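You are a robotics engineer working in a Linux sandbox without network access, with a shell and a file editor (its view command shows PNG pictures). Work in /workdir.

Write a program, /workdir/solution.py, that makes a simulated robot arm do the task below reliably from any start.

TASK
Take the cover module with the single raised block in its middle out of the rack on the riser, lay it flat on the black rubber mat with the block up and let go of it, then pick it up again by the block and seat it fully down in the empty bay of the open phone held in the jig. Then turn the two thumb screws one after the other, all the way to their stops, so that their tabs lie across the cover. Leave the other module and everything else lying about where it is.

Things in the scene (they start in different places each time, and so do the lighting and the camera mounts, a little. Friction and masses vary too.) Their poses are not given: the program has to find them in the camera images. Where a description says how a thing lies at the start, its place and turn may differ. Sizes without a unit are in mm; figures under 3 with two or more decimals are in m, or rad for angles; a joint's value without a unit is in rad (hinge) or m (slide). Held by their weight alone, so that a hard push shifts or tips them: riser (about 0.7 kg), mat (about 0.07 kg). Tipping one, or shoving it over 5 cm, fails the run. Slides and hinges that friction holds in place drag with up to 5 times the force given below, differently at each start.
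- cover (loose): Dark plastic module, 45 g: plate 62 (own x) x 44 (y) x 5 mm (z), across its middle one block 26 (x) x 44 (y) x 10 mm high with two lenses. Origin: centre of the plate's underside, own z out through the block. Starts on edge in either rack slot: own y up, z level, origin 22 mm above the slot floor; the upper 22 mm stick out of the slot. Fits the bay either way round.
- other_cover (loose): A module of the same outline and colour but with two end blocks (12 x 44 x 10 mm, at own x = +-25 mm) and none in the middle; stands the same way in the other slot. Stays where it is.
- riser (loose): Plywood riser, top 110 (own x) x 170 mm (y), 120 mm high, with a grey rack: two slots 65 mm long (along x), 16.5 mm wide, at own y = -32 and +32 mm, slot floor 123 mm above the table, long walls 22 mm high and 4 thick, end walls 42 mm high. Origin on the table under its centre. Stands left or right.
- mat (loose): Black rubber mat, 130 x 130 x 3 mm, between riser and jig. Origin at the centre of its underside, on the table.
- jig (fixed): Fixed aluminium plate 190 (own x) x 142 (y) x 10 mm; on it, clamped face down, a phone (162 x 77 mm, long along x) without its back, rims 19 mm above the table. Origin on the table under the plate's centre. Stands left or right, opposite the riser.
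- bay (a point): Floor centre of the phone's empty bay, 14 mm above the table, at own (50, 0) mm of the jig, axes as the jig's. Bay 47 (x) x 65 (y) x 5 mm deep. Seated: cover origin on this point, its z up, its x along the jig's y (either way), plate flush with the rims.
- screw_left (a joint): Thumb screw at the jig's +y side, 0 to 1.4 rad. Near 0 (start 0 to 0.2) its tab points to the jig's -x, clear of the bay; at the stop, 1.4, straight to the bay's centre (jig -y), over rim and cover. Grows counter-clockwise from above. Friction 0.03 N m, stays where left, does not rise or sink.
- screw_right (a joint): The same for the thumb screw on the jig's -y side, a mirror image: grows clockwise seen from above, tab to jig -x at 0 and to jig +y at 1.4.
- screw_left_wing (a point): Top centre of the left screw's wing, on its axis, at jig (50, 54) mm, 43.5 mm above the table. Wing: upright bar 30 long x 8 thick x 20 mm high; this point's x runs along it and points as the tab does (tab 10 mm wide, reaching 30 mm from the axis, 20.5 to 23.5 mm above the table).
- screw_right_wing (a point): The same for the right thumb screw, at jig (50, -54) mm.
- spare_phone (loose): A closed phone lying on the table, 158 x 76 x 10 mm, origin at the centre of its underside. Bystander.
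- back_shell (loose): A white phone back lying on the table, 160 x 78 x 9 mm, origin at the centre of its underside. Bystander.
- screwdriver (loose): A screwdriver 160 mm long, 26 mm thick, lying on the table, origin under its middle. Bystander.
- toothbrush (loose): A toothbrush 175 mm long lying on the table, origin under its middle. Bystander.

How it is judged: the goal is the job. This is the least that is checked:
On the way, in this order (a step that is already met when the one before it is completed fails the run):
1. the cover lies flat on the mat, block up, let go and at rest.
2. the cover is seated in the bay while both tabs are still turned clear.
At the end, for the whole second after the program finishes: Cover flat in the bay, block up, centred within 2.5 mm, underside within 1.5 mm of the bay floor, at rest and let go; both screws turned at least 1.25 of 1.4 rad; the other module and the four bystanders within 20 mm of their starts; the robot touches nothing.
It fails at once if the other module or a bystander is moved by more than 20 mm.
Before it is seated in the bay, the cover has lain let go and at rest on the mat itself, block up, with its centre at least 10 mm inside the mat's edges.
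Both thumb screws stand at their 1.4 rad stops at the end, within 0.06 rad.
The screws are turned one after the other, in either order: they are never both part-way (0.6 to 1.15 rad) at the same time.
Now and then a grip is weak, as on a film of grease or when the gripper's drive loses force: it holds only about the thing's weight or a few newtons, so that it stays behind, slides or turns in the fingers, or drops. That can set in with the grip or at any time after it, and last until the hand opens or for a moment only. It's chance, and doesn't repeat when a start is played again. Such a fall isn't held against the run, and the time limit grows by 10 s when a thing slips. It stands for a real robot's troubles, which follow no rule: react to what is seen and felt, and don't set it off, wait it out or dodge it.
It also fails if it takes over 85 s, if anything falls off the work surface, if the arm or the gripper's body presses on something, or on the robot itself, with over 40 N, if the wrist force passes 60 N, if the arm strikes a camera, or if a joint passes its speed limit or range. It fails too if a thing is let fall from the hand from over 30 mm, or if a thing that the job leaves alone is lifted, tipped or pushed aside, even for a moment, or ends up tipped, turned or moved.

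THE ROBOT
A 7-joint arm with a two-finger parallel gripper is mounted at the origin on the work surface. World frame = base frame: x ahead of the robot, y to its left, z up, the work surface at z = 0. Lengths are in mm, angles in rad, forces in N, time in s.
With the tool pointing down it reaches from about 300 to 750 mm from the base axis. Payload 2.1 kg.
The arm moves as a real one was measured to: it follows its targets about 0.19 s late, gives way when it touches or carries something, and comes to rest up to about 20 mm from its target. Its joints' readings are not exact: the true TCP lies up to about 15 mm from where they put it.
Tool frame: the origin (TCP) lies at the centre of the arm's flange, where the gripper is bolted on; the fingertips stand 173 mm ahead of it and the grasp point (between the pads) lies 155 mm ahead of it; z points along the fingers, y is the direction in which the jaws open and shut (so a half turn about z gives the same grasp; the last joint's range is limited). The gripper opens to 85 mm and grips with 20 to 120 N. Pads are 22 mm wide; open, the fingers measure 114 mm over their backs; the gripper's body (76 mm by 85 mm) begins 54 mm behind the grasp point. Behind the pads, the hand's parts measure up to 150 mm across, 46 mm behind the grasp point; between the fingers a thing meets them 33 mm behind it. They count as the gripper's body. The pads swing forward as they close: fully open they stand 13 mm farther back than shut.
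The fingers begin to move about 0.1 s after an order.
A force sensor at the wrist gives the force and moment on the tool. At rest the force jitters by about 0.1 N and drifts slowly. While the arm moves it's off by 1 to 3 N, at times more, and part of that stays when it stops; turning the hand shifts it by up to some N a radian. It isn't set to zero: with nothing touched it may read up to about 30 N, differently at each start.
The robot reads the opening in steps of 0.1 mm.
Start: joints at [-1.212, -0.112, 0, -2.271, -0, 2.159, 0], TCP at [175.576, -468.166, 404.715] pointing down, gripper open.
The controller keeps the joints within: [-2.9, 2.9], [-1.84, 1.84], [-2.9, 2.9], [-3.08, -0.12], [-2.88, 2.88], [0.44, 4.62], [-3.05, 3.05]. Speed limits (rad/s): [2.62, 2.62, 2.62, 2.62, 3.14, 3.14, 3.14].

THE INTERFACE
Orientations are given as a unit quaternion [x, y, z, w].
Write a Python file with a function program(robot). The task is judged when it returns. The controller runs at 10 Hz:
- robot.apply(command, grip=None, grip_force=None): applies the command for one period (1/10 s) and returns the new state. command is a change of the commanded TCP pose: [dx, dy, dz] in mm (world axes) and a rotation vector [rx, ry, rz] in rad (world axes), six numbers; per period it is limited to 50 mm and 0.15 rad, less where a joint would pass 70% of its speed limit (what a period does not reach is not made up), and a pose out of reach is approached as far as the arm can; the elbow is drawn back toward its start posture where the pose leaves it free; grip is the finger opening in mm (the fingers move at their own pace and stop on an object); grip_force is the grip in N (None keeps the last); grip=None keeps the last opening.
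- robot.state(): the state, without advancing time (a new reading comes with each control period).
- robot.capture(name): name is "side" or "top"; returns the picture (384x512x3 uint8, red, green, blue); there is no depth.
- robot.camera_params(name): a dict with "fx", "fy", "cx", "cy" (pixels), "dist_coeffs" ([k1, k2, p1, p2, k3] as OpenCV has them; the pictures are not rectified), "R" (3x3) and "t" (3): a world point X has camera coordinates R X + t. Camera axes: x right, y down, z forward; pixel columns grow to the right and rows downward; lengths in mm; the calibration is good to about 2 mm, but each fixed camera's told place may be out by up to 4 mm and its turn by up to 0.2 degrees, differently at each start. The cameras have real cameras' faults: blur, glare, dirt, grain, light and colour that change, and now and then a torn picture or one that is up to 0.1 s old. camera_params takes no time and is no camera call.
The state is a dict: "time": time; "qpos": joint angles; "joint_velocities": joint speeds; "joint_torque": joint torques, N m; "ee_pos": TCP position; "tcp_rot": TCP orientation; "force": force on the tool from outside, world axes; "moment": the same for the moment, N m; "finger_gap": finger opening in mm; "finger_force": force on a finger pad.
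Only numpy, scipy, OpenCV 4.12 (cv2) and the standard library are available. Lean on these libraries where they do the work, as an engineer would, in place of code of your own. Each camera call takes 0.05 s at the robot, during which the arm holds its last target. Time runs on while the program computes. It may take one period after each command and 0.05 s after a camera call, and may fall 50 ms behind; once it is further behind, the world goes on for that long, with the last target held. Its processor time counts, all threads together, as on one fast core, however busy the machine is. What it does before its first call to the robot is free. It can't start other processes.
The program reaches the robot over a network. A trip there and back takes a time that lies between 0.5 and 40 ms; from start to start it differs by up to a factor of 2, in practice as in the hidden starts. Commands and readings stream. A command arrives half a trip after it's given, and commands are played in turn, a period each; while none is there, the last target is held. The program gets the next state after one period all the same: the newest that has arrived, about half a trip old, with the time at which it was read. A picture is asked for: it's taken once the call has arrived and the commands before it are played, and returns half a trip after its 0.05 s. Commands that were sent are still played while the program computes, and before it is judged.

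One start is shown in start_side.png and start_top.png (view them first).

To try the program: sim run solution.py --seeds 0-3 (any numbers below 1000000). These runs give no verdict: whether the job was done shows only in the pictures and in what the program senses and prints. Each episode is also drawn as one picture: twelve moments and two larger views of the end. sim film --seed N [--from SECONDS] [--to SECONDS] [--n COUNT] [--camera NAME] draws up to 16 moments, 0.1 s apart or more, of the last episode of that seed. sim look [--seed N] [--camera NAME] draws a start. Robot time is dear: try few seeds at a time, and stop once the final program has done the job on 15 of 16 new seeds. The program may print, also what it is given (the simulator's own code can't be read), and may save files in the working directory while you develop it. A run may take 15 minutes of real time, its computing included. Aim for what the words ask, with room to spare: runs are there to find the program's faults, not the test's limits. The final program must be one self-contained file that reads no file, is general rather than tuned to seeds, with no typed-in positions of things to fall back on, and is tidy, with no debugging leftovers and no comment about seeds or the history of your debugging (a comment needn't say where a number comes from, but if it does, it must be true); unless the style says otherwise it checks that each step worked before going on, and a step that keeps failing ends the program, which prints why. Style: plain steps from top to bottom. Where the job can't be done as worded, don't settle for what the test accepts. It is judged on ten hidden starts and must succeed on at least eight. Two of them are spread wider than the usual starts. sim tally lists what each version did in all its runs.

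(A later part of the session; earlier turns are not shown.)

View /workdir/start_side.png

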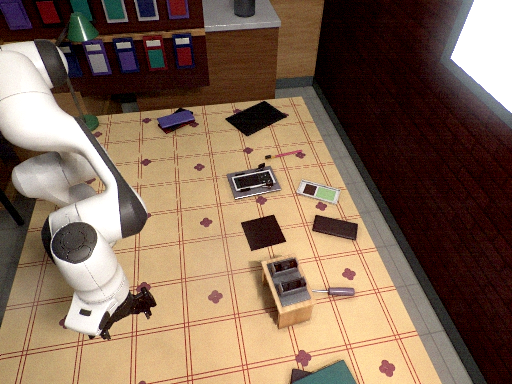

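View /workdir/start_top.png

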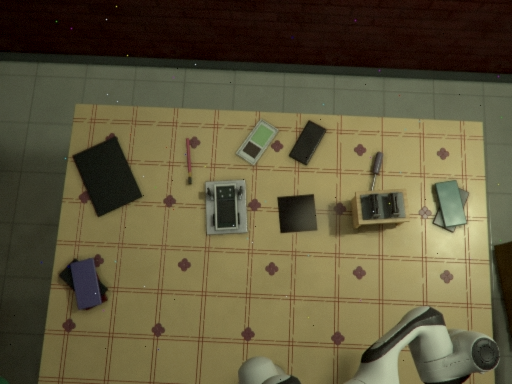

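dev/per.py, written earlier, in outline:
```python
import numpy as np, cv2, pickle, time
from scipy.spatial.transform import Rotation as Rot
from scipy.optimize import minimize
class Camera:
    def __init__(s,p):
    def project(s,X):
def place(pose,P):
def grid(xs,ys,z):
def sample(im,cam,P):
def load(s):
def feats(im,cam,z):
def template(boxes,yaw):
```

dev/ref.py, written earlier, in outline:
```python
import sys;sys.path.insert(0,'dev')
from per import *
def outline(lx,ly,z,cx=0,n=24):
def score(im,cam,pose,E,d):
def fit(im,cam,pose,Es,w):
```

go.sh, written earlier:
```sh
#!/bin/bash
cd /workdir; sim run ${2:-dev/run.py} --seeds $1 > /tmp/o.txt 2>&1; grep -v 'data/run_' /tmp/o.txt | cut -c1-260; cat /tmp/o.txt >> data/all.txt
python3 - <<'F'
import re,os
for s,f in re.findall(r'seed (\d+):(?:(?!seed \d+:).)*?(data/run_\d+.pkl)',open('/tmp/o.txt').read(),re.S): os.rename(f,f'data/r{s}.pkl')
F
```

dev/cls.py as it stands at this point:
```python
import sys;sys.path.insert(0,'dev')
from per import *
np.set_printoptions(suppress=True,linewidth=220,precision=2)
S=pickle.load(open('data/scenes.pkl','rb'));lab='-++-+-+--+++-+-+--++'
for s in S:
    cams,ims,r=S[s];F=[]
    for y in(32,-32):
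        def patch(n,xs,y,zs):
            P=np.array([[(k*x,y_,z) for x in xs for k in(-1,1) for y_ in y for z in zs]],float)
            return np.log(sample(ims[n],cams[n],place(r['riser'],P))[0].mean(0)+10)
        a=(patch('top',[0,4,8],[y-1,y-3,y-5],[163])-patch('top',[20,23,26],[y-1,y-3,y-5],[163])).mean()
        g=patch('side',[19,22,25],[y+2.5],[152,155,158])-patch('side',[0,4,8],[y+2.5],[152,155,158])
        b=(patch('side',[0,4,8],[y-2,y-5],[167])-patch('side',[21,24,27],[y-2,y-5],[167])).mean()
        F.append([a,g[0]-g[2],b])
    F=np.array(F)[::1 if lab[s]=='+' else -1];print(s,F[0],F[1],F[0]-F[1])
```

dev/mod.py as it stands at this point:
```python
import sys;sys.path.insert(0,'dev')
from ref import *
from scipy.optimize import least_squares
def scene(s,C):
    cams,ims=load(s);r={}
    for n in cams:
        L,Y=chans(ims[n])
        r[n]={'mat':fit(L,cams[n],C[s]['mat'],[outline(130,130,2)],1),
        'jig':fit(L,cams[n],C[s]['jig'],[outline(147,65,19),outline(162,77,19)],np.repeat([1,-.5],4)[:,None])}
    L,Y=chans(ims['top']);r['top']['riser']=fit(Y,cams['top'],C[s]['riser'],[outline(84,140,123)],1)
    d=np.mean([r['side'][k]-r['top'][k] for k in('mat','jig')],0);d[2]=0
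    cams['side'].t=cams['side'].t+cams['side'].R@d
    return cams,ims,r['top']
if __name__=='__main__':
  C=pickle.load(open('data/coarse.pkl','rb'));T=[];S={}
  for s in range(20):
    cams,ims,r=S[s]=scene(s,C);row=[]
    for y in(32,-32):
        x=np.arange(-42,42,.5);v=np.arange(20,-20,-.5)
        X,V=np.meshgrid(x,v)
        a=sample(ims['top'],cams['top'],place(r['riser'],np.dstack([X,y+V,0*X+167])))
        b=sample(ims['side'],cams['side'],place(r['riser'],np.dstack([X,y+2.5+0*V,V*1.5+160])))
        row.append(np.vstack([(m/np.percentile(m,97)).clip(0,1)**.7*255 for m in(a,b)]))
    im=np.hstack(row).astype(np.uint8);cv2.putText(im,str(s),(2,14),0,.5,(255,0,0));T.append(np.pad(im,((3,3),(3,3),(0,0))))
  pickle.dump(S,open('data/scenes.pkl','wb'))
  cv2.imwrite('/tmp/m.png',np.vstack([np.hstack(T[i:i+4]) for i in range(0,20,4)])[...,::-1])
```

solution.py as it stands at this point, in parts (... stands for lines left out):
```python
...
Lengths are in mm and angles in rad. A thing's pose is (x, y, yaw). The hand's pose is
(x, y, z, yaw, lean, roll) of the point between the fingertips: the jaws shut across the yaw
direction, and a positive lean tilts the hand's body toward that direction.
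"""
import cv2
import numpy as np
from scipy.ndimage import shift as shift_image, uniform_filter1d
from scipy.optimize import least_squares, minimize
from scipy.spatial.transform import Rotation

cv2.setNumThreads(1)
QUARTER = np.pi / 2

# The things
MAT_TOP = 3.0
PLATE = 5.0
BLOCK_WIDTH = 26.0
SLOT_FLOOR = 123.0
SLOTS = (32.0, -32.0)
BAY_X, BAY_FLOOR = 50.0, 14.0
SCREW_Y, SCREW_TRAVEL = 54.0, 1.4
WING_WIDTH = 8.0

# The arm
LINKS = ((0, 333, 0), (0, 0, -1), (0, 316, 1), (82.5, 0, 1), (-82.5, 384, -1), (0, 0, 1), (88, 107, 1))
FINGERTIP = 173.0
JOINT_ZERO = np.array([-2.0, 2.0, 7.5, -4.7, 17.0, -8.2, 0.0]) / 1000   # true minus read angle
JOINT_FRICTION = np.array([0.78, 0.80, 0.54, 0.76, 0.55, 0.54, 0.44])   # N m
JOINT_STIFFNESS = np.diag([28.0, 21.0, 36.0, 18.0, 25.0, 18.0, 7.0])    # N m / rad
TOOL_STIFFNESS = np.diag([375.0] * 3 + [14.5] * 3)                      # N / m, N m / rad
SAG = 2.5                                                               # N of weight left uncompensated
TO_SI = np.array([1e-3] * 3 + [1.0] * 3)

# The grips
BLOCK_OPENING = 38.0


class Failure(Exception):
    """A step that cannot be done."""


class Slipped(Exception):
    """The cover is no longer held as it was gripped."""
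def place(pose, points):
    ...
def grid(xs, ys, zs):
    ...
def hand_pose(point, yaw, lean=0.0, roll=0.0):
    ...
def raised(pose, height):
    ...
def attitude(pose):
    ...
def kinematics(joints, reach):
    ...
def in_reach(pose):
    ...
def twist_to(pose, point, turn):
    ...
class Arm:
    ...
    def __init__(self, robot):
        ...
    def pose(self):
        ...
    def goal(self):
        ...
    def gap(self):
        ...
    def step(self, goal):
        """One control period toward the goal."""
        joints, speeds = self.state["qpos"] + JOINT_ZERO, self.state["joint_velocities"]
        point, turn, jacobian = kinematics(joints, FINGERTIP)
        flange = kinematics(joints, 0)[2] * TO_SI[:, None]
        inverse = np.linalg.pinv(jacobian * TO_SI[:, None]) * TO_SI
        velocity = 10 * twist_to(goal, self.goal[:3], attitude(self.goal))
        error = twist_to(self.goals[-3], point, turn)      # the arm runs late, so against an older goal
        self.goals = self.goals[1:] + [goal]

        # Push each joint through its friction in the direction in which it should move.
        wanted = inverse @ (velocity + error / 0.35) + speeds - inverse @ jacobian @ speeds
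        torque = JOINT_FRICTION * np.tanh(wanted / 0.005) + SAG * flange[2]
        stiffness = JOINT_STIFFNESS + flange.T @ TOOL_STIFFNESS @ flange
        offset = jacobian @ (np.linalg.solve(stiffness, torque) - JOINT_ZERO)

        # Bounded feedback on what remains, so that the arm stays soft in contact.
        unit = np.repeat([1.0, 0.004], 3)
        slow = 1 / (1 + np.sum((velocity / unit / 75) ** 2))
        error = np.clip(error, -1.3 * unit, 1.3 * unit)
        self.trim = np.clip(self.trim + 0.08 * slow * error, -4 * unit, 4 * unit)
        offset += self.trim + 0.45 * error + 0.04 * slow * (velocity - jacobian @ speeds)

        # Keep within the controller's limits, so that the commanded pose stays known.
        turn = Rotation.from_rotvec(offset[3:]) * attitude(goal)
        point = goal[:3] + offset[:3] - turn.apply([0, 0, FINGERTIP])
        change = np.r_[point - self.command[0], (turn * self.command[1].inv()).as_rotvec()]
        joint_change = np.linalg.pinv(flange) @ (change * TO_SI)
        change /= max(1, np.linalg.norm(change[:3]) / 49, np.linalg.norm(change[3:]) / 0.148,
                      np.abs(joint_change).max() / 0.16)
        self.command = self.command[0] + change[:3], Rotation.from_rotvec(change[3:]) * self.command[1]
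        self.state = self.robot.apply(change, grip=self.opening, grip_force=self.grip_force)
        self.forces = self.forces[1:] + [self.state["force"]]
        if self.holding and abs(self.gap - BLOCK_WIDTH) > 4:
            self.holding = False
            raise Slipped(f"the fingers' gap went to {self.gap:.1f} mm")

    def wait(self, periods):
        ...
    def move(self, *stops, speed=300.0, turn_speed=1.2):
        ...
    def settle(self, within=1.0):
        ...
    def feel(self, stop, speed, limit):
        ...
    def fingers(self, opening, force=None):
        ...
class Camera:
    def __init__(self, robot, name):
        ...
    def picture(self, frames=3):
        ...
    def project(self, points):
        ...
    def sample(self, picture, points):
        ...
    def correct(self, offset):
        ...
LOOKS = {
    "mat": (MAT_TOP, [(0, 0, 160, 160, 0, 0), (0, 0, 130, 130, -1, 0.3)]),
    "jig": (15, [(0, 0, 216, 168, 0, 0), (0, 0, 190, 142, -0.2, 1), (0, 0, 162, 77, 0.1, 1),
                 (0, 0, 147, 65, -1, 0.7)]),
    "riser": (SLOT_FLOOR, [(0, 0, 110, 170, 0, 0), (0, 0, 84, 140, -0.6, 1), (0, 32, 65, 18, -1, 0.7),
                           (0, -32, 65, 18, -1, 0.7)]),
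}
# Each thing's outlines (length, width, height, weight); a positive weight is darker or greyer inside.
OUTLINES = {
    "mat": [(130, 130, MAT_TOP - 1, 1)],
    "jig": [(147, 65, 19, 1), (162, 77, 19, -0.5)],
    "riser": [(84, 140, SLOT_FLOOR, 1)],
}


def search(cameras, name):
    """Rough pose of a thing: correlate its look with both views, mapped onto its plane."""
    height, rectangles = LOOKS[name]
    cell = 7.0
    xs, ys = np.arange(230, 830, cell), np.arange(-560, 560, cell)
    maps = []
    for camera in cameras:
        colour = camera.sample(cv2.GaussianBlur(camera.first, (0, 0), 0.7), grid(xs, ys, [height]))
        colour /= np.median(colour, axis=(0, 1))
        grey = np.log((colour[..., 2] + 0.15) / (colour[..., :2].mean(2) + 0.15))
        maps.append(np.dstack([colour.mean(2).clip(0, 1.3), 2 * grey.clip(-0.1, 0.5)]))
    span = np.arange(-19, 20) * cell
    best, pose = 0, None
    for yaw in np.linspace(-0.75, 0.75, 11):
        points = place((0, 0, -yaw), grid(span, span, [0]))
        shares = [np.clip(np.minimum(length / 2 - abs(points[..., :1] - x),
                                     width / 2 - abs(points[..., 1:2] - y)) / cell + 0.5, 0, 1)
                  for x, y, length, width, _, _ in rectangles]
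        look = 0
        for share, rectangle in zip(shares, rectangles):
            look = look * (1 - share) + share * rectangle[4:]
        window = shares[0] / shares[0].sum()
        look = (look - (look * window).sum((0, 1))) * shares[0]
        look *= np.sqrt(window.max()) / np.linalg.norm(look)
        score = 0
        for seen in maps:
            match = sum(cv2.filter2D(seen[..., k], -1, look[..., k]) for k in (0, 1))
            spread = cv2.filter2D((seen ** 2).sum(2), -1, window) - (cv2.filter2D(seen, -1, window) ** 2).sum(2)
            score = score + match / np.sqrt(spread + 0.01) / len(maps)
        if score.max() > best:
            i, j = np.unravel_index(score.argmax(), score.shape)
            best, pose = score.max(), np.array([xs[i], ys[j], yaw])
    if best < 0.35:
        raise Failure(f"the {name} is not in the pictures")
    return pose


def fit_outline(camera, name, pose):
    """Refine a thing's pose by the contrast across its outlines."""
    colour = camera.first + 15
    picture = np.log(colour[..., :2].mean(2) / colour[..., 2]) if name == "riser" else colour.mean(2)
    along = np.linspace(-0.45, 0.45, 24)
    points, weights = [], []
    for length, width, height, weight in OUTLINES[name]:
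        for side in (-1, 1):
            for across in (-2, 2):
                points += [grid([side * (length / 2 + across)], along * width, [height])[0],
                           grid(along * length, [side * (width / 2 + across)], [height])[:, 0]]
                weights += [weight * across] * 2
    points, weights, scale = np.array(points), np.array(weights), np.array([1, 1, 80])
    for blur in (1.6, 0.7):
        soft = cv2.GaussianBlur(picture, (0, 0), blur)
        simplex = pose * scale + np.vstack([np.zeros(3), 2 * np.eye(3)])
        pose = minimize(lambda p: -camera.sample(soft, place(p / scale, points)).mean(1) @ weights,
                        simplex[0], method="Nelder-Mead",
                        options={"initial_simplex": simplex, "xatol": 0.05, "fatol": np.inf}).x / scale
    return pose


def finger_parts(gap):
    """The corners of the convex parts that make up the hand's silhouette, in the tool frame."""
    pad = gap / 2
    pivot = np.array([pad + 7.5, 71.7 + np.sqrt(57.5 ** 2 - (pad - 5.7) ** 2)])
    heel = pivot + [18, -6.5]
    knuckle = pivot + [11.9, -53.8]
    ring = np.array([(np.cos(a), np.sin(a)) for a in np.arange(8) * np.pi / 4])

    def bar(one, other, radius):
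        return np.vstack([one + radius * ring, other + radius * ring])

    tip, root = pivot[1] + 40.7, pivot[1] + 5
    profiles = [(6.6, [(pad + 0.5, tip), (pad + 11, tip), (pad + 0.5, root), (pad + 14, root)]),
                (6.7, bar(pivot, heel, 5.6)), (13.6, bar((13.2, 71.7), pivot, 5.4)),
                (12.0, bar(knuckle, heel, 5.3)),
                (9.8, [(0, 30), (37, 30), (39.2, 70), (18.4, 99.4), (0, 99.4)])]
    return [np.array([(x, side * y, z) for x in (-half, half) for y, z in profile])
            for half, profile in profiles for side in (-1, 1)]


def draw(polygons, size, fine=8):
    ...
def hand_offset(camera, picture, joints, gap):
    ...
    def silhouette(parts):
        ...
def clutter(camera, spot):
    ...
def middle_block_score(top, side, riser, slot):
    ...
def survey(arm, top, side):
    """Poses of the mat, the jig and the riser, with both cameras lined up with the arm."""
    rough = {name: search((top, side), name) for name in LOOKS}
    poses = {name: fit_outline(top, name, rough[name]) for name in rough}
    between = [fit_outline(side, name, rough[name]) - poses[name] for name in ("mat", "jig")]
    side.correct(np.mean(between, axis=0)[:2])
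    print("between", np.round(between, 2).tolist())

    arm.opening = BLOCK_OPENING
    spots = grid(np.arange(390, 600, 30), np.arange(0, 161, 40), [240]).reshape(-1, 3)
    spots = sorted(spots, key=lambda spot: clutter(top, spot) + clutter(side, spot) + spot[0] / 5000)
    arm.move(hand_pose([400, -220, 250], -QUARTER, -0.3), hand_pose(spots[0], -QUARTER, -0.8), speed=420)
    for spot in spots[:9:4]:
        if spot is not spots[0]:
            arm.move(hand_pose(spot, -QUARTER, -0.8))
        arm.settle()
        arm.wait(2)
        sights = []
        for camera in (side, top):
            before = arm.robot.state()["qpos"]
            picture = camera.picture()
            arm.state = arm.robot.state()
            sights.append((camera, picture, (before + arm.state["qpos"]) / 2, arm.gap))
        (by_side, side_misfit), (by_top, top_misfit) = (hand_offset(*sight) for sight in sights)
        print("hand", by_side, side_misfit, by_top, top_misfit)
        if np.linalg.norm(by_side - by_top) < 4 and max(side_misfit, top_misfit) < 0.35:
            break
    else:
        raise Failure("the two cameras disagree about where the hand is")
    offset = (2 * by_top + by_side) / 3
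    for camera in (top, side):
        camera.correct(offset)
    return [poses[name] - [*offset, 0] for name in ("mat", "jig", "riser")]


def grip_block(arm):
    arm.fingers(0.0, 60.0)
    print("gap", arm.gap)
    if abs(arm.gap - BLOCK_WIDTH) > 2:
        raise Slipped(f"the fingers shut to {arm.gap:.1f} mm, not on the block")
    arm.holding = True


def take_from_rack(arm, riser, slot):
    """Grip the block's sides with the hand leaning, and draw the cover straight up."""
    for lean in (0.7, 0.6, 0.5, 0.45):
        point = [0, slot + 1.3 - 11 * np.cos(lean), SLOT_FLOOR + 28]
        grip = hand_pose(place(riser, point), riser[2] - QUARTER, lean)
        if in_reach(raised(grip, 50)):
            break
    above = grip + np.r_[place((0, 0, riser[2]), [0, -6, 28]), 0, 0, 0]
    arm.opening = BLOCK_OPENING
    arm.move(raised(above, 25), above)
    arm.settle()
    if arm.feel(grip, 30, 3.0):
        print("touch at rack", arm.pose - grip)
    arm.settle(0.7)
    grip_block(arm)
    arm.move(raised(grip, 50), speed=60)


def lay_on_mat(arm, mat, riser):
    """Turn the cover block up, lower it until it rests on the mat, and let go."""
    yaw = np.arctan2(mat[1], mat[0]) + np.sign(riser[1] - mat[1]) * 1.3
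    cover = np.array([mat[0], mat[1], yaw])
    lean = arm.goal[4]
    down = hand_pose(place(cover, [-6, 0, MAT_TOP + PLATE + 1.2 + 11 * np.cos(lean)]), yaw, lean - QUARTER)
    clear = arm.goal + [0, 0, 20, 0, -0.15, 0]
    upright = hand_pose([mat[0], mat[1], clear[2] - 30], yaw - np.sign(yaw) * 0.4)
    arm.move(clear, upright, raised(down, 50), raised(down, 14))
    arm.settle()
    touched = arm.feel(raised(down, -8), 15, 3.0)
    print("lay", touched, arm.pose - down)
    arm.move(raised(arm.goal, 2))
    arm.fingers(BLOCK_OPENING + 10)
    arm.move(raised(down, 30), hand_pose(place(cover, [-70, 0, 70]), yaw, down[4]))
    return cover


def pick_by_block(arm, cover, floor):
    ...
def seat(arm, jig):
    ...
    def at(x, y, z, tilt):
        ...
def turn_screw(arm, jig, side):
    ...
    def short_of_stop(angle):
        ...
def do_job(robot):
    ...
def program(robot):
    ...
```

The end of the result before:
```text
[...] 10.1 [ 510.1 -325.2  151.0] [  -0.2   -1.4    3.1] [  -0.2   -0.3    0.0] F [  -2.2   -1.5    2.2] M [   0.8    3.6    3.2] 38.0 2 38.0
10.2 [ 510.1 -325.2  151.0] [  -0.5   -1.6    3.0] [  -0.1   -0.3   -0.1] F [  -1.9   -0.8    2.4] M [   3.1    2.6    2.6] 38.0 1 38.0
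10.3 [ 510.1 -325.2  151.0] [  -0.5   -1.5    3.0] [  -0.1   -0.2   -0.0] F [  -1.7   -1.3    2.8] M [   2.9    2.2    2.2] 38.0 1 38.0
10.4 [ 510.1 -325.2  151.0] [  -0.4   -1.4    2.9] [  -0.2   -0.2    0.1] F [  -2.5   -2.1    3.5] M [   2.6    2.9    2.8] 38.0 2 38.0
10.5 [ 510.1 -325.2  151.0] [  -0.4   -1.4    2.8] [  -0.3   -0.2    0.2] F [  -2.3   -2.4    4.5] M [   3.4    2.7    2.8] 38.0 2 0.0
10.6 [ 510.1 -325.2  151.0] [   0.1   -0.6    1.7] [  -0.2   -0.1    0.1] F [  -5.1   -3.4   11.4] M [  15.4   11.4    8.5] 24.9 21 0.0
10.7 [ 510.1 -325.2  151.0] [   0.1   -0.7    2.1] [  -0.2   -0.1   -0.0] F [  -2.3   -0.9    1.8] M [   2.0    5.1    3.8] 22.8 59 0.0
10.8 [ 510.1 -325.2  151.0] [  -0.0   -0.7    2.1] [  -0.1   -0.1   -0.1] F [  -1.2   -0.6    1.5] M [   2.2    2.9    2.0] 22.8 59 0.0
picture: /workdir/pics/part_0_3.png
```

```bash
cd /workdir; cat > dev/probe.py <<'E'
import numpy as np
np.set_printoptions(suppress=True,precision=1,linewidth=200)
exec(open('/workdir/solution.py').read())
def program(robot):
    top, side = Camera(robot, "top"), Camera(robot, "side")
    arm = Arm(robot)
    mat, jig, riser = survey(arm, top, side)
    slot=SLOTS[np.argmax([middle_block_score(top, side, riser, s) for s in SLOTS])]
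    loc=lambda T:place((0,0,-T[2]),arm.pose[:3]-[T[0],T[1],0])
    def touch(name,T,g,lim=1.8,v=8):
        arm.settle(.8);arm.wait(2);r=arm.feel(g,v,lim);print(name,r,loc(T),arm.gap);arm.goals=[arm.pose]*4
    c,s=11*np.cos(.7),11*np.sin(.7)
    R=lambda x,u0,h0:hand_pose(place(riser,[x,slot+2.5-u0-c,123+h0-s]),riser[2]-QUARTER,.7)
    print('slot',slot)
    arm.opening=2.
    arm.move(R(0,-9,100),R(0,-9,68));touch('top of module, expect z %.1f'%(167+s),riser,R(0,-9,50))
    arm.move(R(0,5,65));arm.fingers(32.);arm.move(R(0,6,48));touch('wall, expect z %.1f'%(123+22+8.75*.84-s),riser,R(0,6,20))
    arm.move(R(0,6,38));touch('plate, expect y %.1f'%(slot+3.25-c),riser,R(0,-6,38))
    arm.move(R(0,3.5,37));touch('+x',riser,R(9,3.5,37),1.5)
    arm.move(R(0,3.5,37));touch('-x',riser,R(-9,3.5,37),1.5)
    arm.move(R(0,3.5,37));arm.move(R(0,8,70),speed=50);arm.opening=0.
    B=lambda x,y,z:hand_pose(place(jig,[50+x,y,z]),jig[2])
    arm.move(R(0,8,120),B(0,0,220),B(0,0,50),B(0,0,24));touch('floor 14.4',jig,B(0,0,5))
    for d in((18,0),(-18,0),(0,30),(0,-30)):
        arm.move(B(d[0]*.4,d[1]*.4,16.5));touch(str(d),jig,B(*d,16.5))
    arm.move(B(0,0,40))
E
dev/go.sh 2-3 dev/probe.py
```

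```text
seed 2: ran (44.61 s, 0.88 s of it while the program computed)
  peaks (forces smoothed over 0.04 s; joint_speed as a share of its limit): {'wrist_N': 4.01, 'joint_speed': 0.51}
  printed:
    between [[5.02, 1.58, 0.0], [4.5, 2.26, 0.0]]
    hand [0.3 1.3] 0.14927189 [0.7 1.5] 0.16265024
    slot 32.0
    top of module, expect z 174.1 True [  0.3  35.3 172.8] 2.0
    wall, expect z 145.3 True [ -0.2  20.2 146.4] 32.0
    plate, expect y 26.8 True [  0.2  28.8 154.5] 32.0
    +x True [  1.2  22.3 152.9] 32.0
    -x True [ -6.   22.9 153.2] 32.0
    floor 14.4 True [50.   0.3 15.1] 0.0
    (18, 0) True [63.6  0.5 16.5] -0.0
    (-18, 0) True [38.4  0.6 16. ] 0.0
    (0, 30) True [50.2 25.4 15.4] -0.0
    (0, -30) True [ 49.9 -26.8  16.7] -0.0
seed 3: ran (45.93 s, 0.7 s of it while the program computed)
  peaks (forces smoothed over 0.04 s; joint_speed as a share of its limit): {'wrist_N': 6.31, 'joint_speed': 0.55}
  printed:
    between [[2.93, 2.32, 0.0], [3.55, -0.24, -0.0]]
    hand [-1.5 -3.4] 0.19029434 [-1.6 -2.4] 0.16547506
    slot -32.0
    top of module, expect z 174.1 True [  0.1 -29.2 173.3] 2.0
    wall, expect z 145.3 True [  0.1 -43.9 145.5] 32.0
    plate, expect y -37.2 False [ -0.6 -33.8 153.6] 32.0
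    +x True [  2.  -41.9 153. ] 32.0
    -x True [ -5.7 -41.8 152.4] 32.0
    floor 14.4 True [50.3  0.6 15.1] 0.0
    (18, 0) True [63.1 -0.1 16.9] 0.0
    (-18, 0) True [37.8  0.  16.2] 0.0
    (0, 30) True [49.7 26.8 16.5] -0.0
    (0, -30) True [ 50.  -25.2  16.3] -0.0
seed 2 drawn, picture: /workdir/pics/film_31_2.png
seed 3 drawn, picture: /workdir/pics/film_31_3.png
2 run
```

```bash
cd /workdir; cat > dev/rb.py <<'E'
import sys;sys.path.insert(0,'dev')
from per import *
np.set_printoptions(suppress=True,linewidth=220,precision=1)
S=pickle.load(open('data/scenes.pkl','rb'));lab='-++-+-+--+++-+-+--++'
def edge(p,xs):
    g=np.abs(np.gradient(p));g=(g-g.max()*.3).clip(0);return (g*xs).sum()/g.sum()
out=[]
for s in S:
    cams,ims,r=S[s];r=r['riser'];row=[];y=32 if lab[s]=='+' else -32
    for n in('top','side'):
        c=ims[n]+15;Y=np.log(c[...,:2].mean(2)/c[...,2]);xs=np.arange(32,52,.5)
        ys=np.array([-62,-58,-54,-4,0,4,54,58,62]) if n=='top' else np.array([-64,-60,-56,-52])
        row+=[k*edge(sample(Y,cams[n],place(r,grid(k*xs,ys,123))).mean(1),xs) for k in(-1,1)]
    c=ims['top']+15;Y=np.log(c[...,:2].mean(2)/c[...,2]);ys=np.arange(60,80,.5)
    row+=[k*edge(sample(Y,cams['top'],place(r,grid(np.arange(-30,31,3),k*ys,123))).mean(0),ys) for k in(-1,1)]
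    for n,z in(('top',163),('side',167)):
        xs=np.arange(-6,6.1,.25);L=np.log(ims[n].mean(2)+10);u=np.arange(-28,29.)
        sc=[sum(sg*(sample(L,cams[n],place(r,grid(u+x,yy-np.array([1.5,3,5]),z))).mean(1)*np.tanh((w-abs(u))/2)).sum() for yy,w,sg in((y,13.5,1),(-y,18.5,-1))) for x in xs]
        row.append(xs[np.argmax(sc)])
    out.append(row);print(s,np.array(row),r)
print(np.median(out,0))
E
python3 dev/rb.py
```

```text
0 [-41.2  40.9 -41.5  39.9 -68.6  69.4  -0.5  -0.2] [487.  345.9  -0.3]
1 [-40.6  40.7 -41.2  41.1 -68.5  68.4  -0.5   0. ] [ 451.3 -201.5    0.3]
2 [-40.5  38.1 -41.6  40.9 -69.2  66.7  -0.2  -2. ] [525.8 218.6  -0.3]
3 [-42.8  40.4 -42.6  40.3 -69.6  69.6  -0.2  -1. ] [ 506.7 -288.9    0.1]
4 [-40.2  39.3 -41.6  39.  -67.1  68.8  -3.5   0. ] [509.  185.5  -0.3]
5 [-41.4  39.9 -42.2  41.1 -68.9  67.8  -0.5  -2. ] [640.  207.6   0.2]
6 [-42.6  41.3 -41.4  40.3 -69.2  69.3  -3.2  -0.8] [582.2 350.3  -0.1]
7 [-42.4  38.2 -42.9  40.1 -68.6  67.7  -2.8  -2.5] [ 486.4 -189.4   -0.2]
8 [-42.5  40.4 -43.3  39.7 -69.   69.6  -4.5  -3. ] [452.2 286.3   0.2]
9 [-41.1  39.3 -41.2  39.7 -69.2  68.   -0.8   0. ] [ 536.9 -272.8    0.3]
10 [-41.1  40.  -43.5  39.3 -68.8  68.4  -1.5  -1. ] [530.8 238.1  -0.2]
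11 [-41.2  40.7 -42.6  38.1 -69.2  69.   -2.5  -2. ] [554.2 312.1  -0.3]
12 [-43.6  36.6 -43.2  38.1 -66.7  69.   -1.5  -1.2] [ 481.3 -225.3   -0.2]
13 [-41.3  40.1 -39.8  42.  -69.   67.9  -0.2   1.5] [ 486.6 -245.8   -0.2]
14 [-41.5  40.8 -41.4  41.  -68.9  69.4   0.5   1. ] [ 522.3 -214.3    0.2]
15 [-41.9  39.4 -41.5  40.3 -68.7  68.7  -0.5  -0.8] [420.3 309.9  -0.3]
16 [-41.9  37.9 -42.8  39.2 -67.3  69.1  -0.5  -2.2] [ 484.8 -231.3   -0.1]
17 [-40.3  40.2 -40.8  41.  -68.8  67.5   0.2   0.5] [491.  279.9  -0.1]
18 [-42.   40.6 -41.5  41.9 -69.   68.9  -1.8   1.2] [ 491.5 -211.3   -0.2]
19 [-41.9  39.  -43.1  39.8 -67.7  69.1  -0.2  -1.8] [ 457.6 -361.    -0.3]
[-41.4  40.  -41.6  40.2 -68.9  68.9  -0.5  -0.9]
```

```bash
cd /workdir; cat > dev/rb2.py <<'E'
import sys;sys.path.insert(0,'dev')
from ref import *
S=pickle.load(open('data/scenes.pkl','rb'));lab='-++-+-+--+++-+-+--++'
res={}
for s in S:
    cams,ims,r=S[s];r=r['riser'];y=32 if lab[s]=='+' else -32;c=ims['top'];cam=cams['top']
    grey=np.median(sample(c,cam,place(r,grid(np.arange(-36,37,4),np.array([-62,-5,0,5,62]),123))),(0,1))
    pics={'log':np.log((c[...,:2].mean(2)+15)/(c[...,2]+15)),'lin':c[...,:2].mean(2)-c[...,2]*grey[:2].mean()/grey[2],'lum':c[...,:2].mean(2),'mix':c[...,:2].mean(2)-.5*c[...,2]*grey[:2].mean()/grey[2]}
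    m=[]
    for n,z in(('top',163),('side',167)):
        xs=np.arange(-6,6.1,.25);L=np.log(ims[n].mean(2)+10);u=np.arange(-28,29.)
        sc=[sum(sg*(sample(L,cams[n],place(r,grid(u+x,yy-np.array([1.5,3,5]),z))).mean(1)*np.tanh((w-abs(u))/2)).sum() for yy,w,sg in((y,13.5,1),(-y,18.5,-1))) for x in xs]
        m.append(xs[np.argmax(sc)])
    res.setdefault('m',[]).append(m)
    for k,p in pics.items():
        f=fit(p.astype(np.float32),cam,r,[outline(84,140,123)],1);d=place((0,0,-r[2]),np.r_[f[:2]-r[:2],0]);res.setdefault(k,[]).append([d[0],d[1],(f[2]-r[2])*57])
m=np.array(res.pop('m'));print(m.T)
for k,v in res.items():
    v=np.array(v);print(k,'\n',v.T.round(1));print('  vs top pattern',(m[:,0]-v[:,0]).mean().round(2),(m[:,0]-v[:,0]).std().round(2),'side',(m[:,1]-v[:,0]).mean().round(2),(m[:,1]-v[:,0]).std().round(2),'both',(m.mean(1)-v[:,0]).std().round(2))
E
python3 dev/rb2.py
```

```text
[[-0.5  -0.5  -0.25 -0.25 -3.5  -0.5  -3.25 -2.75 -4.5  -0.75 -1.5  -2.5  -1.5  -0.25  0.5  -0.5  -0.5   0.25 -1.75 -0.25]
 [-0.25  0.   -2.   -1.    0.   -2.   -0.75 -2.5  -3.    0.   -1.   -2.   -1.25  1.5   1.   -0.75 -2.25  0.5   1.25 -1.75]]
log 
 [[ 0.2  0.   0.2 -0.1  0.1 -0.   0.   0.1 -0.3 -0.2 -0.3 -0.2 -0.3 -0.1  0.2 -0.2  0.2  0.   0.  -0.1]
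 [ 0.1  0.1  0.1 -0.1 -0.   0.1  0.   0.1  0.1 -0.3  0.1 -0.1  0.  -0.1  0.1  0.1 -0.2  0.2  0.   0.5]
 [-0.3 -0.   0.2 -0.3  0.2  0.   0.  -0.   0.2 -0.   0.3 -0.1 -0.2 -0.2 -0.2 -0.  -0.4  0.1  0.   0.2]]
  vs top pattern -1.2 1.31 side -0.77 1.25 both 1.06
lin 
 [[-0.1  0.1 -1.3 -0.6 -0.5  0.  -0.3 -2.3 -1.  -1.4 -0.2 -0.  -2.8  0.1 -0.5 -1.  -0.9 -0.  -0.  -1.4]
 [ 0.7 -0.2 -2.  -0.4  1.  -0.9  0.  -0.6  0.6 -1.   0.   0.1  2.1 -0.9  0.4  0.2  1.9 -1.   0.   1.1]
 [-0.7 -0.   1.  -0.   0.7  0.7 -0.6 -0.6  0.3 -0.5 -0.2 -0.  -0.3  0.2 -0.2  0.1 -0.5  0.3 -0.   0.2]]
  vs top pattern -0.53 1.44 side -0.11 1.13 both 1.07
lum 
 [[ 0.5  0.4 -1.5 -2.9 -0.3  0.1 -0.1 -3.5 -2.2 -2.1  0.3 -0.2 -3.7 -0.2 -1.5 -1.5 -2.3 -0.1 -0.1 -1.9]
 [ 0.7 -0.4 -2.7 -1.3  1.5 -0.9  0.2 -1.   0.8 -2.3 -0.4  0.6  2.7 -1.8  0.4  0.1  2.8 -1.2 -0.1  1.4]
 [-0.6  0.6  0.7 -0.3  0.7  1.   0.  -0.3 -0.3 -1.  -0.6 -0.1 -0.4  0.6 -0.3  0.3 -0.3  0.9 -0.4  0.6]]
  vs top pattern -0.09 1.81 side 0.34 1.35 both 1.42
mix 
 [[ 0.2  0.3 -1.7 -2.1 -0.6 -0.2 -0.3 -3.2 -1.8 -2.  -0.  -0.2 -3.5 -0.2 -1.4 -1.7 -1.5 -0.2 -0.1 -1.7]
 [ 0.8 -0.3 -2.7 -0.9  1.4 -1.   0.4 -0.7  0.9 -1.8 -0.3  0.4  2.5 -1.5  0.6  0.1  2.4 -1.1 -0.1  1.5]
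 [-0.7  0.5  0.6  0.   0.7  1.  -0.2 -0.1  0.3 -1.  -0.4 -0.1 -0.7  0.6 -0.4  0.4 -0.3  0.5 -0.7  0.6]]
  vs top pattern -0.15 1.67 side 0.28 1.25 both 1.28
```

```bash
cd /workdir; cat > dev/rb3.py <<'E'
import sys;sys.path.insert(0,'dev')
from ref import *
S=pickle.load(open('data/scenes.pkl','rb'));out=[]
for s in(2,3,7,12,16,8,4,1):
    cams,ims,r=S[s];r=r['riser'];c=ims['top'];row=[]
    m=sample(c,cams['top'],place(r,grid(np.arange(65,-65,-.5),np.arange(95,-95,-.5),123)))
    for a in(m/np.percentile(m,97),np.log((m[...,:2].mean(2)+15)/(m[...,2]+15))[...,None].repeat(3,2)*1.3+.2,m.mean(2)[...,None].repeat(3,2)/np.percentile(m.mean(2),97)):
        a=(a.clip(0,1)*255).astype(np.uint8).copy()
        for x in range(50,330,12):a[[46,214],x]=(0,0,255)
        for y in range(46,214,12):a[y,[50,330]]=(0,0,255)
        row.append(a[:,:,::-1])
    out.append(np.vstack(row))
cv2.imwrite('/tmp/m.png',np.vstack([np.hstack(out[:4]),np.hstack(out[4:])]))
E
python3 dev/rb3.py
```

View /tmp/m.png

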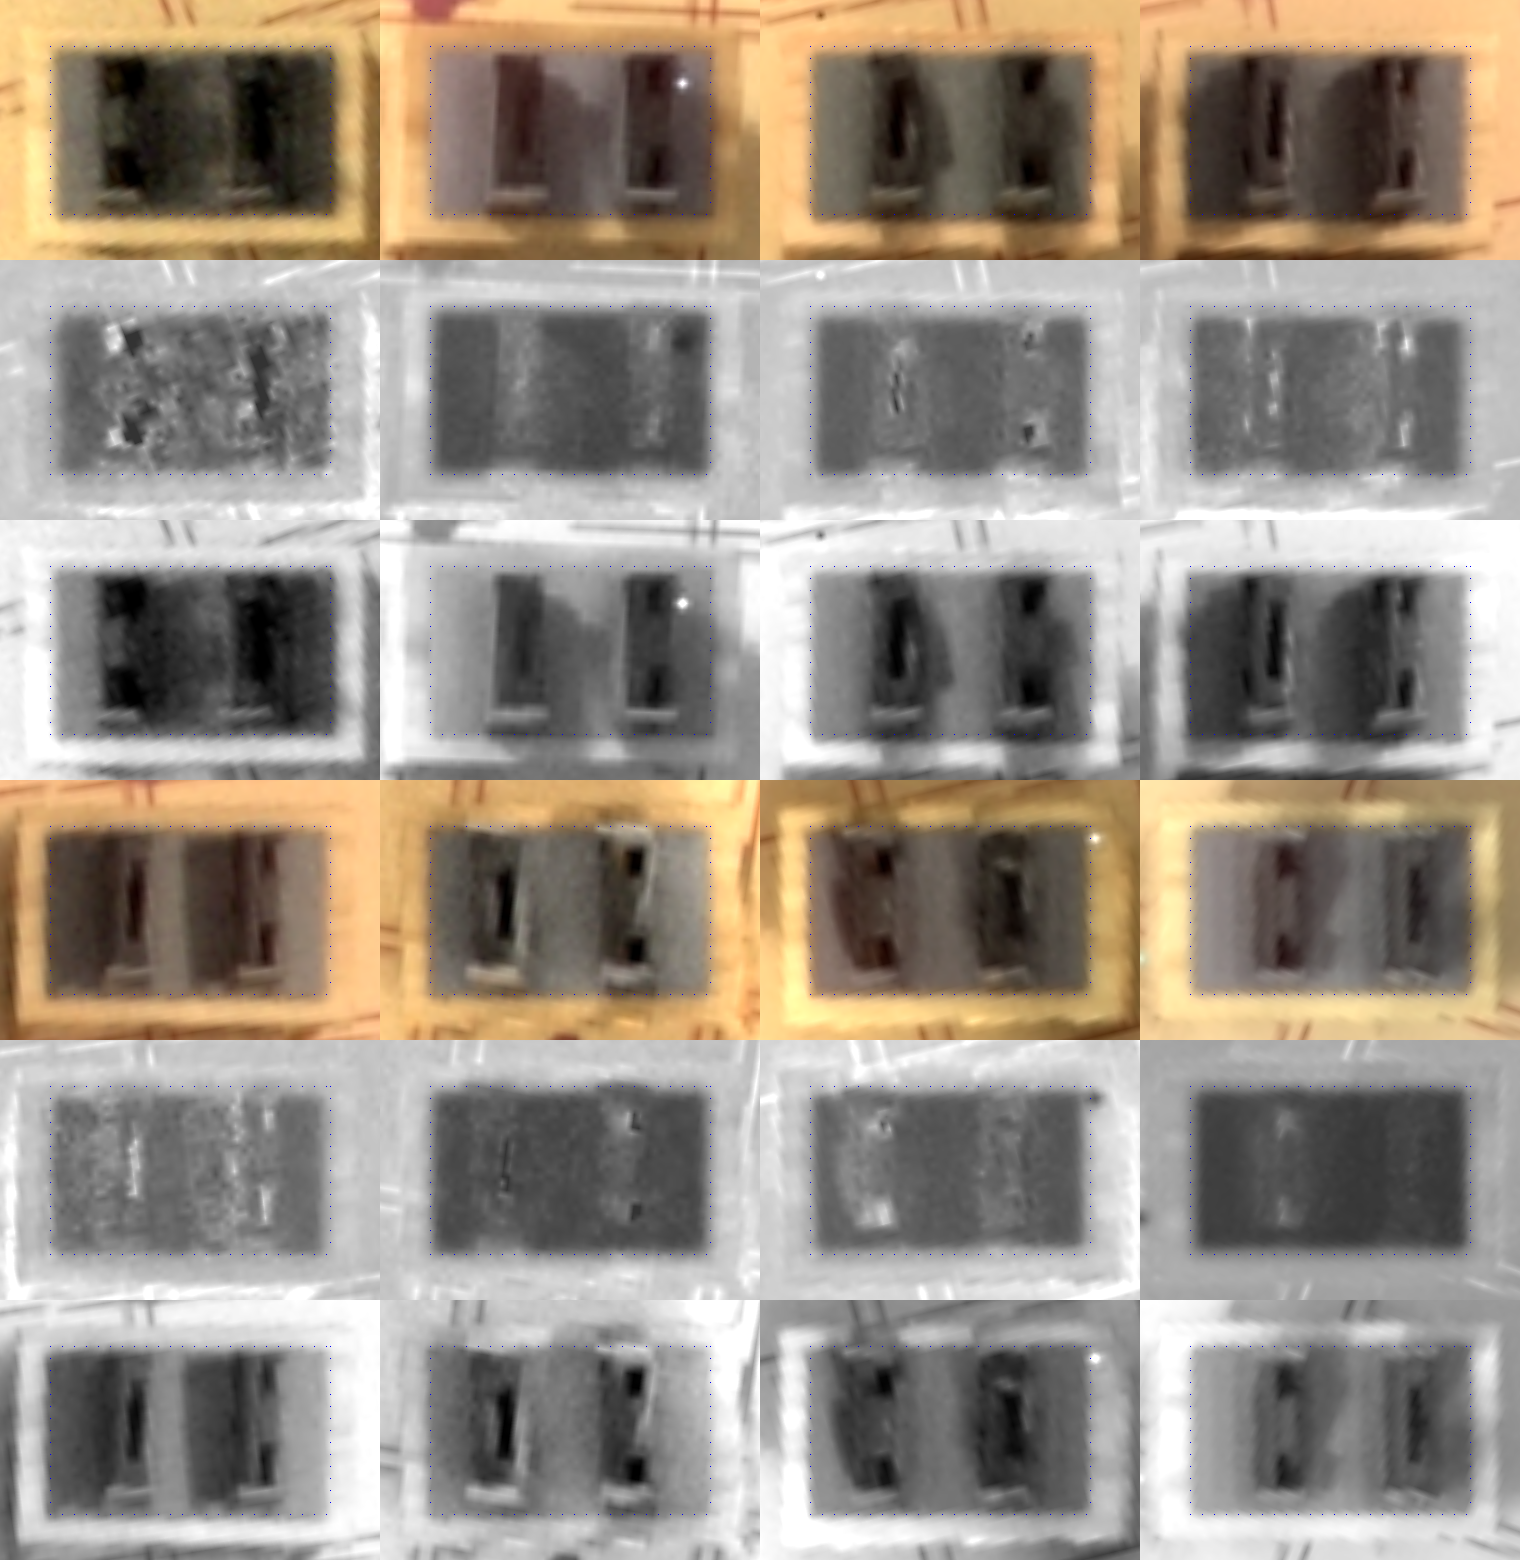

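```bash
cd /workdir; cat > dev/rb4.py <<'E'
import sys;sys.path.insert(0,'dev')
from ref import *
S=pickle.load(open('data/scenes.pkl','rb'));lab='-++-+-+--+++-+-+--++';C=pickle.load(open('data/coarse.pkl','rb'))
def fit2(pic,cam,pose,L,Wd,z):
    for reach in(12,7,7):
        A=[];b=[];ac=np.arange(-reach,reach+.1,.5)
        for k,(half,span) in enumerate([(L/2,Wd),(Wd/2,L)]*2):
            turn=k*np.pi/2
            for mid in(-.3,0,.3):
                P=place(pose+[0,0,turn],grid(half+ac,(mid+np.linspace(-.13,.13,9))*span,z))
                g=np.gradient(sample(pic,cam,P).mean(1));g=(g-.5*g.max()).clip(1e-9)
                b.append(g@ac/g.sum());A.append([np.cos(pose[2]+turn),np.sin(pose[2]+turn),-mid*span,k%2,1-k%2])
        A=np.array(A);b=np.array(b);x=least_squares(lambda x:A@x-b,np.zeros(5),lambda x:A,loss='soft_l1',f_scale=.5).x;pose=pose+x[:3]
    return pose,x[3:]*2,(A@x-b).std()
from scipy.optimize import least_squares
res={}
for s in S:
    cams,ims,r0=S[s];r=r0['riser'];y=32 if lab[s]=='+' else -32;c=ims['top'];cam=cams['top']
    grey=np.median(sample(c,cam,place(r,grid(np.arange(-36,37,4),np.array([-62,-5,0,5,62]),123))),(0,1))
    pics={'log':np.log((c[...,:2].mean(2)+15)/(c[...,2]+15)),'lin':c[...,:2].mean(2)-c[...,2]*grey[:2].mean()/grey[2],'lum':c[...,:2].mean(2)}
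    m=[]
    for n,z in(('top',163),('side',167)):
        xs=np.arange(-6,6.1,.25);L=np.log(ims[n].mean(2)+10);u=np.arange(-28,29.)
        sc=[sum(sg*(sample(L,cams[n],place(r,grid(u+x,yy-np.array([1.5,3,5]),z))).mean(1)*np.tanh((w-abs(u))/2)).sum() for yy,w,sg in((y,13.5,1),(-y,18.5,-1))) for x in xs]
        m.append(xs[np.argmax(sc)])
    res.setdefault('m',[]).append(m)
    for k,p in pics.items():
        f,sz,e=fit2(p.astype(np.float32),cam,C[s]['riser'],81,138,123);d=place((0,0,-r[2]),np.r_[f[:2]-r[:2],0]);res.setdefault(k,[]).append([d[0],d[1],(f[2]-r[2])*57,*sz,e])
    o=[]
    for k,dim in(('jig',(147,65,19)),('mat',(130,130,2))):
      for n in cams:
        f,sz,e=fit2(ims[n].mean(2),cams[n],r0[k]+[3,-3,.05],*dim);o+=[*(f-r0[k])*[1,1,57],e]
    print(s,np.array(o).round(1))
m=np.array(res.pop('m'));print(m.T)
for k,v in res.items():
    v=np.array(v);print(k,'\n',v.T.round(1));print('  vs top pattern',(m[:,0]-v[:,0]).mean().round(2),(m[:,0]-v[:,0]).std().round(2),'side',(m[:,1]-v[:,0]).mean().round(2),(m[:,1]-v[:,0]).std().round(2),'both',(m.mean(1)-v[:,0]).std().round(2))
E
python3 dev/rb4.py
```

```text
0 [-0.1  0.1 -0.2  0.1  0.5  0.3 -0.2  0.2  0.2 -0.1  0.2  0.4 -0.4 -0.6  0.2  0.3]
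1 [-0.   0.3 -0.1  0.4  0.3  0.1  0.2  0.4 -0.   0.3 -0.   0.3 -0.5  0.1  0.   0.2]
2 [-0.2  0.1 -0.3  0.   0.1  0.5  0.1  0.4  0.1 -0.1 -0.   0.1  0.2 -0.3  0.   0.2]
3 [-0.2 -0.  -0.1  0.1  0.  -1.5 -0.3  0.5 -0.  -0.2 -0.   0.5 -0.3  1.3  0.1  0.2]
4 [-0.2  0.2  0.   0.1  0.7  0.2  0.1  0.2 -0.6 -0.4 -0.1  0.2 -0.7 -0.1 -0.1  0.1]
5 [-0.4  0.1 -0.1  0.1  0.2 -0.3  0.2  0.6  0.1  0.1  0.2  0.  -0.3  0.5  0.6  0.2]
6 [-0.2  0.1 -0.4  0.2 -1.   0.1 -0.   0.3  0.2 -0.2  0.   0.1  0.3 -0.2 -0.1  0.7]
7 [-0.1 -0.   0.1  0.2 -0.2 -0.2  0.1  0.3 -0.1 -0.1 -0.1  0.1 -0.1 -0.3 -0.4  0.6]
8 [-0.1 -0.   0.3  0.3  0.1  0.5 -0.   0.3 -0.   0.1 -0.1  0.2 -0.3 -0.3 -0.1  0.4]
9 [-0.   0.   0.1  0.2 -0.8  0.3  0.2  0.2 -0.1  0.3 -0.3  0.4  0.7 -0.   0.   0.2]
10 [ 0.1  0.1 -0.1  0.1 -0.  -0.6 -0.1  0.1  0.2  0.  -0.3  0.2 -0.3  0.5  0.2  0.2]
11 [-0.1  0.1 -0.1  0.2 -0.  -1.   0.   0.2 -0.1 -0.  -0.4  0.2 -0.3  0.5 -0.1  0.1]
12 [-0.3  0.1 -0.   0.1 -0.3  0.6  1.6  0.6  0.1 -0.1  0.2  0.1  0.5  0.8  0.6  0.2]
13 [-0.2  0.2 -0.   0.3 -0.1 -0.1  0.8  0.4  0.1  0.4  0.2  0.5  0.2 -0.6 -0.   0.1]
14 [-0.3  0.  -0.1  0.2 -0.1 -0.  -0.1  0.3  0.  -0.2 -0.1  0.3  0.2  0.2 -0.1  0.2]
15 [-0.1  0.1  0.1  0.4 -0.4  0.4 -0.1  0.2  0.1 -0.1 -0.2  0.3 -0.1 -0.5 -0.5  0.1]
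16 [-0.2  0.1 -0.   0.1 -0.5  0.2  0.5  0.3 -0.  -0.1 -0.   0.1 -0.   0.2  0.4  0.1]
17 [-0.1  0.   0.   0.3 -1.4  0.6  0.3  0.5 -0.1  0.   0.   0.2  0.9 -0.3 -0.1  0.7]
18 [-0.2  0.1 -0.1  0.4 -0.3  1.2  0.3  0.2  0.  -0.  -0.   0.1  0.1 -0.7  0.   0.1]
19 [ 0.2 -0.3  0.3  0.2  0.3  0.4  0.6  0.4 -0.1 -0.1 -0.1  0.3 -0.5  0.3  0.   0.1]
[[-0.5  -0.5  -0.25 -0.25 -3.5  -0.5  -3.25 -2.75 -4.5  -0.75 -1.5  -2.5  -1.5  -0.25  0.5  -0.5  -0.5   0.25 -1.75 -0.25]
 [-0.25  0.   -2.   -1.    0.   -2.   -0.75 -2.5  -3.    0.   -1.   -2.   -1.25  1.5   1.   -0.75 -2.25  0.5   1.25 -1.75]]
log 
 [[-0.2  0.4 -1.2  0.4  0.2  0.   0.2 -1.4  0.  -1.5  0.1 -0.1 -2.1 -0.8 -0.  -0.9 -1.4  0.3 -0.1 -0.8]
 [ 0.3  0.1 -1.5  0.1  0.9 -0.5 -0.1 -0.5  0.2 -0.3 -0.2 -0.1  1.2 -0.6  0.3 -0.2  0.9 -0.8  0.   0.7]
 [-0.6  0.1  0.8 -0.4  0.8  0.5 -0.2 -0.1 -0.1 -0.9 -0.4  0.2  0.1  0.1 -0.2  0.5 -0.   0.6  0.   0.2]
 [-1.  -1.8 -2.4  1.  -3.4 -1.9 -0.3 -2.4  0.1 -1.3 -2.  -0.1 -2.7 -1.2 -0.7 -1.7 -2.4 -2.8 -0.8 -2.3]
 [ 1.1 -0.4 -2.8  2.  -2.4  1.5  4.  -0.1  3.1 -1.9  1.3  1.  -2.2 -1.2  0.8 -2.  -0.8 -0.   2.3 -0.7]
 [ 0.3  0.1  0.8  0.5  0.5  0.4  0.6  0.8  0.3  0.6  0.5  0.2  0.4  1.   0.2  0.3  0.3  0.4  0.3  0.3]]
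  vs top pattern -0.8 1.6 side -0.37 1.28 both 1.26
lin 
 [[-0.1  0.2 -1.4 -0.8 -0.3  0.6  0.1 -2.2 -0.6 -1.4  0.1 -0.3 -2.7  0.4 -0.5 -1.  -0.5  0.1  0.1 -1.2]
 [ 0.6 -0.4 -1.8 -0.4  1.  -1.   0.1 -0.5  0.6 -1.2 -0.1  0.2  1.9 -1.   0.3  0.2  1.9 -1.  -0.   1.1]
 [-0.6  0.1  0.6 -0.1  1.   0.4 -0.2 -0.   0.1 -0.9 -0.5  0.2 -0.   0.6 -0.3  0.2 -0.4  0.6 -0.1  0.7]
 [ 2.   1.5  2.   2.5  1.3  1.6  2.2  1.   2.4  2.6  1.9  2.4  1.4  2.4  2.2  1.9  1.4  1.6  1.8  0.9]
 [ 3.1  2.5  3.2  4.2  2.7  6.1  5.3  4.1  4.7  2.5  3.8  3.6  4.2  4.6  3.7  2.2  4.1  3.4  4.3  3.8]
 [ 0.2  0.1  0.4  0.3  0.2  0.5  0.3  0.4  0.2  0.4  0.2  0.1  0.5  0.3  0.2  0.2  0.6  0.3  0.3  0.3]]
  vs top pattern -0.67 1.52 side -0.24 1.21 both 1.16
lum 
 [[ 0.9  0.4 -2.  -2.4 -0.6  0.4 -0.5 -3.5 -2.1 -2.2 -0.  -0.5 -3.5 -0.1 -1.5 -1.5 -2.2 -0.  -0.2 -1.8]
 [ 0.5 -0.6 -2.6 -0.8  1.3 -1.1  0.3 -0.9  0.8 -1.9 -0.2  0.3  2.6 -1.7  0.4  0.3  2.1 -1.1 -0.1  1. ]
 [-0.4  0.2  0.6 -0.   1.   0.3 -0.2 -0.4 -0.2 -0.7 -0.5  0.1 -0.6  0.5 -0.7  0.7 -0.1  0.8 -0.8  0.4]
 [ 3.7  3.   2.8  4.6  2.4  2.6  4.   3.   4.   2.8  3.2  3.1  2.5  3.3  4.   3.8  3.   3.   3.6  3.7]
 [ 3.5  3.7  2.5  2.5  2.8  6.1  3.8  4.2  2.5  3.2  2.7  4.   4.   4.   3.   4.3  4.1  3.8  4.1  4.6]
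 [ 0.5  0.2  0.3  0.7  0.6  0.6  0.5  0.1  0.9  0.2  0.3  0.3  0.4  0.2  0.3  0.2  0.2  0.3  0.4  0.3]]
  vs top pattern -0.1 1.72 side 0.32 1.31 both 1.34
```

```bash
cd /workdir; python3 - <<'E'
s=open('solution.py').read()
a=s.index('def fit_outline');b=s.index('def finger_parts')
s=s[:a]+'''def fit_outline(camera, name, pose):
    """Refine a thing's pose from the four edges of a rectangle that is darker inside."""
    length, width, height = OUTLINES[name]
    picture = camera.first.mean(2)
    if name == "riser":
        # Shadows fall across the rack, so take the mix of colours in which its grey is black.
        inside = place(pose, grid(np.arange(-30, 31, 5), [-55, -5, 0, 5, 55], [height]))
        grey = np.median(camera.sample(camera.first, inside), axis=(0, 1))
        picture = camera.first[..., :2].mean(2) - camera.first[..., 2] * grey[:2].mean() / grey[2]
    for reach in (12, 7, 7):
        across = np.arange(-reach, reach + 0.1, 0.5)
        rows, shifts = [], []
        for k, (depth, span) in enumerate([(length, width), (width, length)] * 2):
            edge = pose + [0, 0, k * QUARTER]
            for along in np.array([-0.3, 0, 0.3]) * span:
                strip = grid(depth / 2 + across, along + np.linspace(-0.13, 0.13, 9) * span, [height])
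                slope = np.gradient(camera.sample(picture, place(edge, strip)).mean(1))
                shifts.append(np.average(across, weights=(slope - slope.max() / 2).clip(1e-9)))
                rows.append([np.cos(edge[2]), np.sin(edge[2]), -along, k % 2, 1 - k % 2])
        rows = np.array(rows)       # unknowns: the pose, and how much blur widens the rectangle
        pose = pose + least_squares(lambda x: rows @ x - shifts, np.zeros(5), lambda x: rows,
                                    loss="soft_l1", f_scale=0.5).x[:3]
    return pose


'''+s[b:]
a=s.index("# Each thing's outlines");b=s.index('def search')
s=s[:a]+'''# Length, width and height of the mat, of the phone inside its rims, and of the rack's base.
OUTLINES = {"mat": (130, 130, MAT_TOP - 1), "jig": (147, 65, 19), "riser": (83, 141, SLOT_FLOOR)}


'''+s[b:]
s=s.replace("least_squares, minimize","least_squares")
s=s.replace("BLOCK_WIDTH = 26.0\n","").replace("BLOCK_OPENING = 38.0","BLOCK_OPENING = 38.0\nRACK_OPENING = 32.5\nBLOCK_GAP = 23.5")
s=s.replace("BLOCK_WIDTH) > 4","BLOCK_GAP) > 5").replace("BLOCK_WIDTH) > 2","BLOCK_GAP) > 3.5")
s=s.replace("slot + 1.3 - 11","slot + 2.5 - 11").replace("SLOT_FLOOR + 28]","SLOT_FLOOR + 29.5]").replace("PLATE + 1.2 + 11","PLATE + 11")
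s=s.replace('''    arm.opening = BLOCK_OPENING
    arm.move(raised(above, 25), above)''','''    arm.opening = RACK_OPENING
    arm.move(raised(above, 25), above)''')
s=s.replace("    arm.settle(0.7)\n","    else: arm.settle(0.7)\n    print('at', arm.pose - grip)\n")
open('solution.py','w').write(s)
E
dev/go.sh 2-3
```

```text
seed 2: ran (53.11 s, 1.16 s of it while the program computed)
  peaks (forces smoothed over 0.04 s; joint_speed as a share of its limit): {'wrist_N': 16.13, 'joint_speed': 0.68}
  printed:
    1.5 between [[4.79, 1.58, 0.0], [4.97, 2.27, 0.01]]
    5.1 hand [0.08 0.94] 0.1475867 [0.59 1.28] 0.16885516
    5.1 [576.08 -36.73  -0.03] [ 526.02 -291.94   -0.27] [523.91 216.15  -0.25] [np.float32(1.8014042), np.float32(-1.3309604)]
    8.8 at [-0.08 -0.46  0.31 -0.   -0.    0.  ]
    9.1 gap 23.375
    15.8 lay True [-0.3   0.32  1.43 -0.   -0.    0.  ]
    23.6 pick False [-0.85 -0.02  1.38 -0.    0.    0.  ]
    23.9 gap 24.125
    28.6 dip True [-2.5  3.1  6.2  0.   8.8  6.9]
    30.4 corner [ 2.2 -2.9  5.3  0.3  9.8  7.4] [ -5.84   1.06 -14.03]
    31.8 level [ 1.8 -2.5  1.5  0.2  2.   1. ] [-8.22  2.67 -8.78]
    32.6 press [ 1.6 -2.3  1.  -0.1  0.1 -0. ] [-6.62 -1.   -7.76]
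    37.5 wing False 6.500000000000001 [-0.45 -0.82  0.07 -0.   -0.   -0.  ]
    39.2 0.164 0.18 6.500000000000001
    39.4 0.138 0.18 6.500000000000001
    39.5 0.111 0.17 6.500000000000001
    39.5 0.087 0.18 6.500000000000001
    39.6 0.066 0.18 6.500000000000001
    39.8 0.043 0.18 6.500000000000001
    39.9 0.021 0.17 6.500000000000001
    40.0 0.001 0.18 6.500000000000001
    40.0 -0.013 0.64 6.500000000000001
    45.5 wing False 6.500000000000001 [-0.26 -0.48  0.11 -0.   -0.   -0.  ]
    47.2 0.168 0.18 6.500000000000001
    47.4 0.139 0.19 6.500000000000001
    47.5 0.112 0.19 6.500000000000001
    47.5 0.089 0.2 6.500000000000001
    47.6 0.066 0.19 6.500000000000001
    47.8 0.043 0.19 6.500000000000001
    47.9 0.021 0.19 6.500000000000001
    48.0 0.001 0.25 6.500000000000001
    48.0 -0.012 0.74 6.500000000000001
seed 3: ran (11.87 s, 1.05 s of it while the program computed)
  peaks (forces smoothed over 0.04 s; joint_speed as a share of its limit): {'wrist_N': 2.37, 'joint_speed': 0.55}
  printed:
    1.4 between [[2.91, 2.7, 0.0], [3.46, -0.29, -0.0]]
    4.6 hand [-1.45 -3.62] 0.19244641 [-1.58 -2.37] 0.16541108
    4.6 [557.51 -23.22  -0.03] [535.4  233.92  -0.2 ] [ 507.56 -286.56    0.05] [np.float32(-0.8705132), np.float32(1.041797)]
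    9.4 at [ 0.36 -0.24  0.11 -0.   -0.    0.  ]
    9.7 gap 23.25
    10.5 take_from_rack raised Slipped("the fingers' gap went to 13.6 mm")
    10.5 Stopped: the fingers' gap went to 13.6 mm.
seed 2 drawn, picture: /workdir/pics/film_33_2.png
seed 3 drawn, picture: /workdir/pics/film_33_3.png
2 run
```

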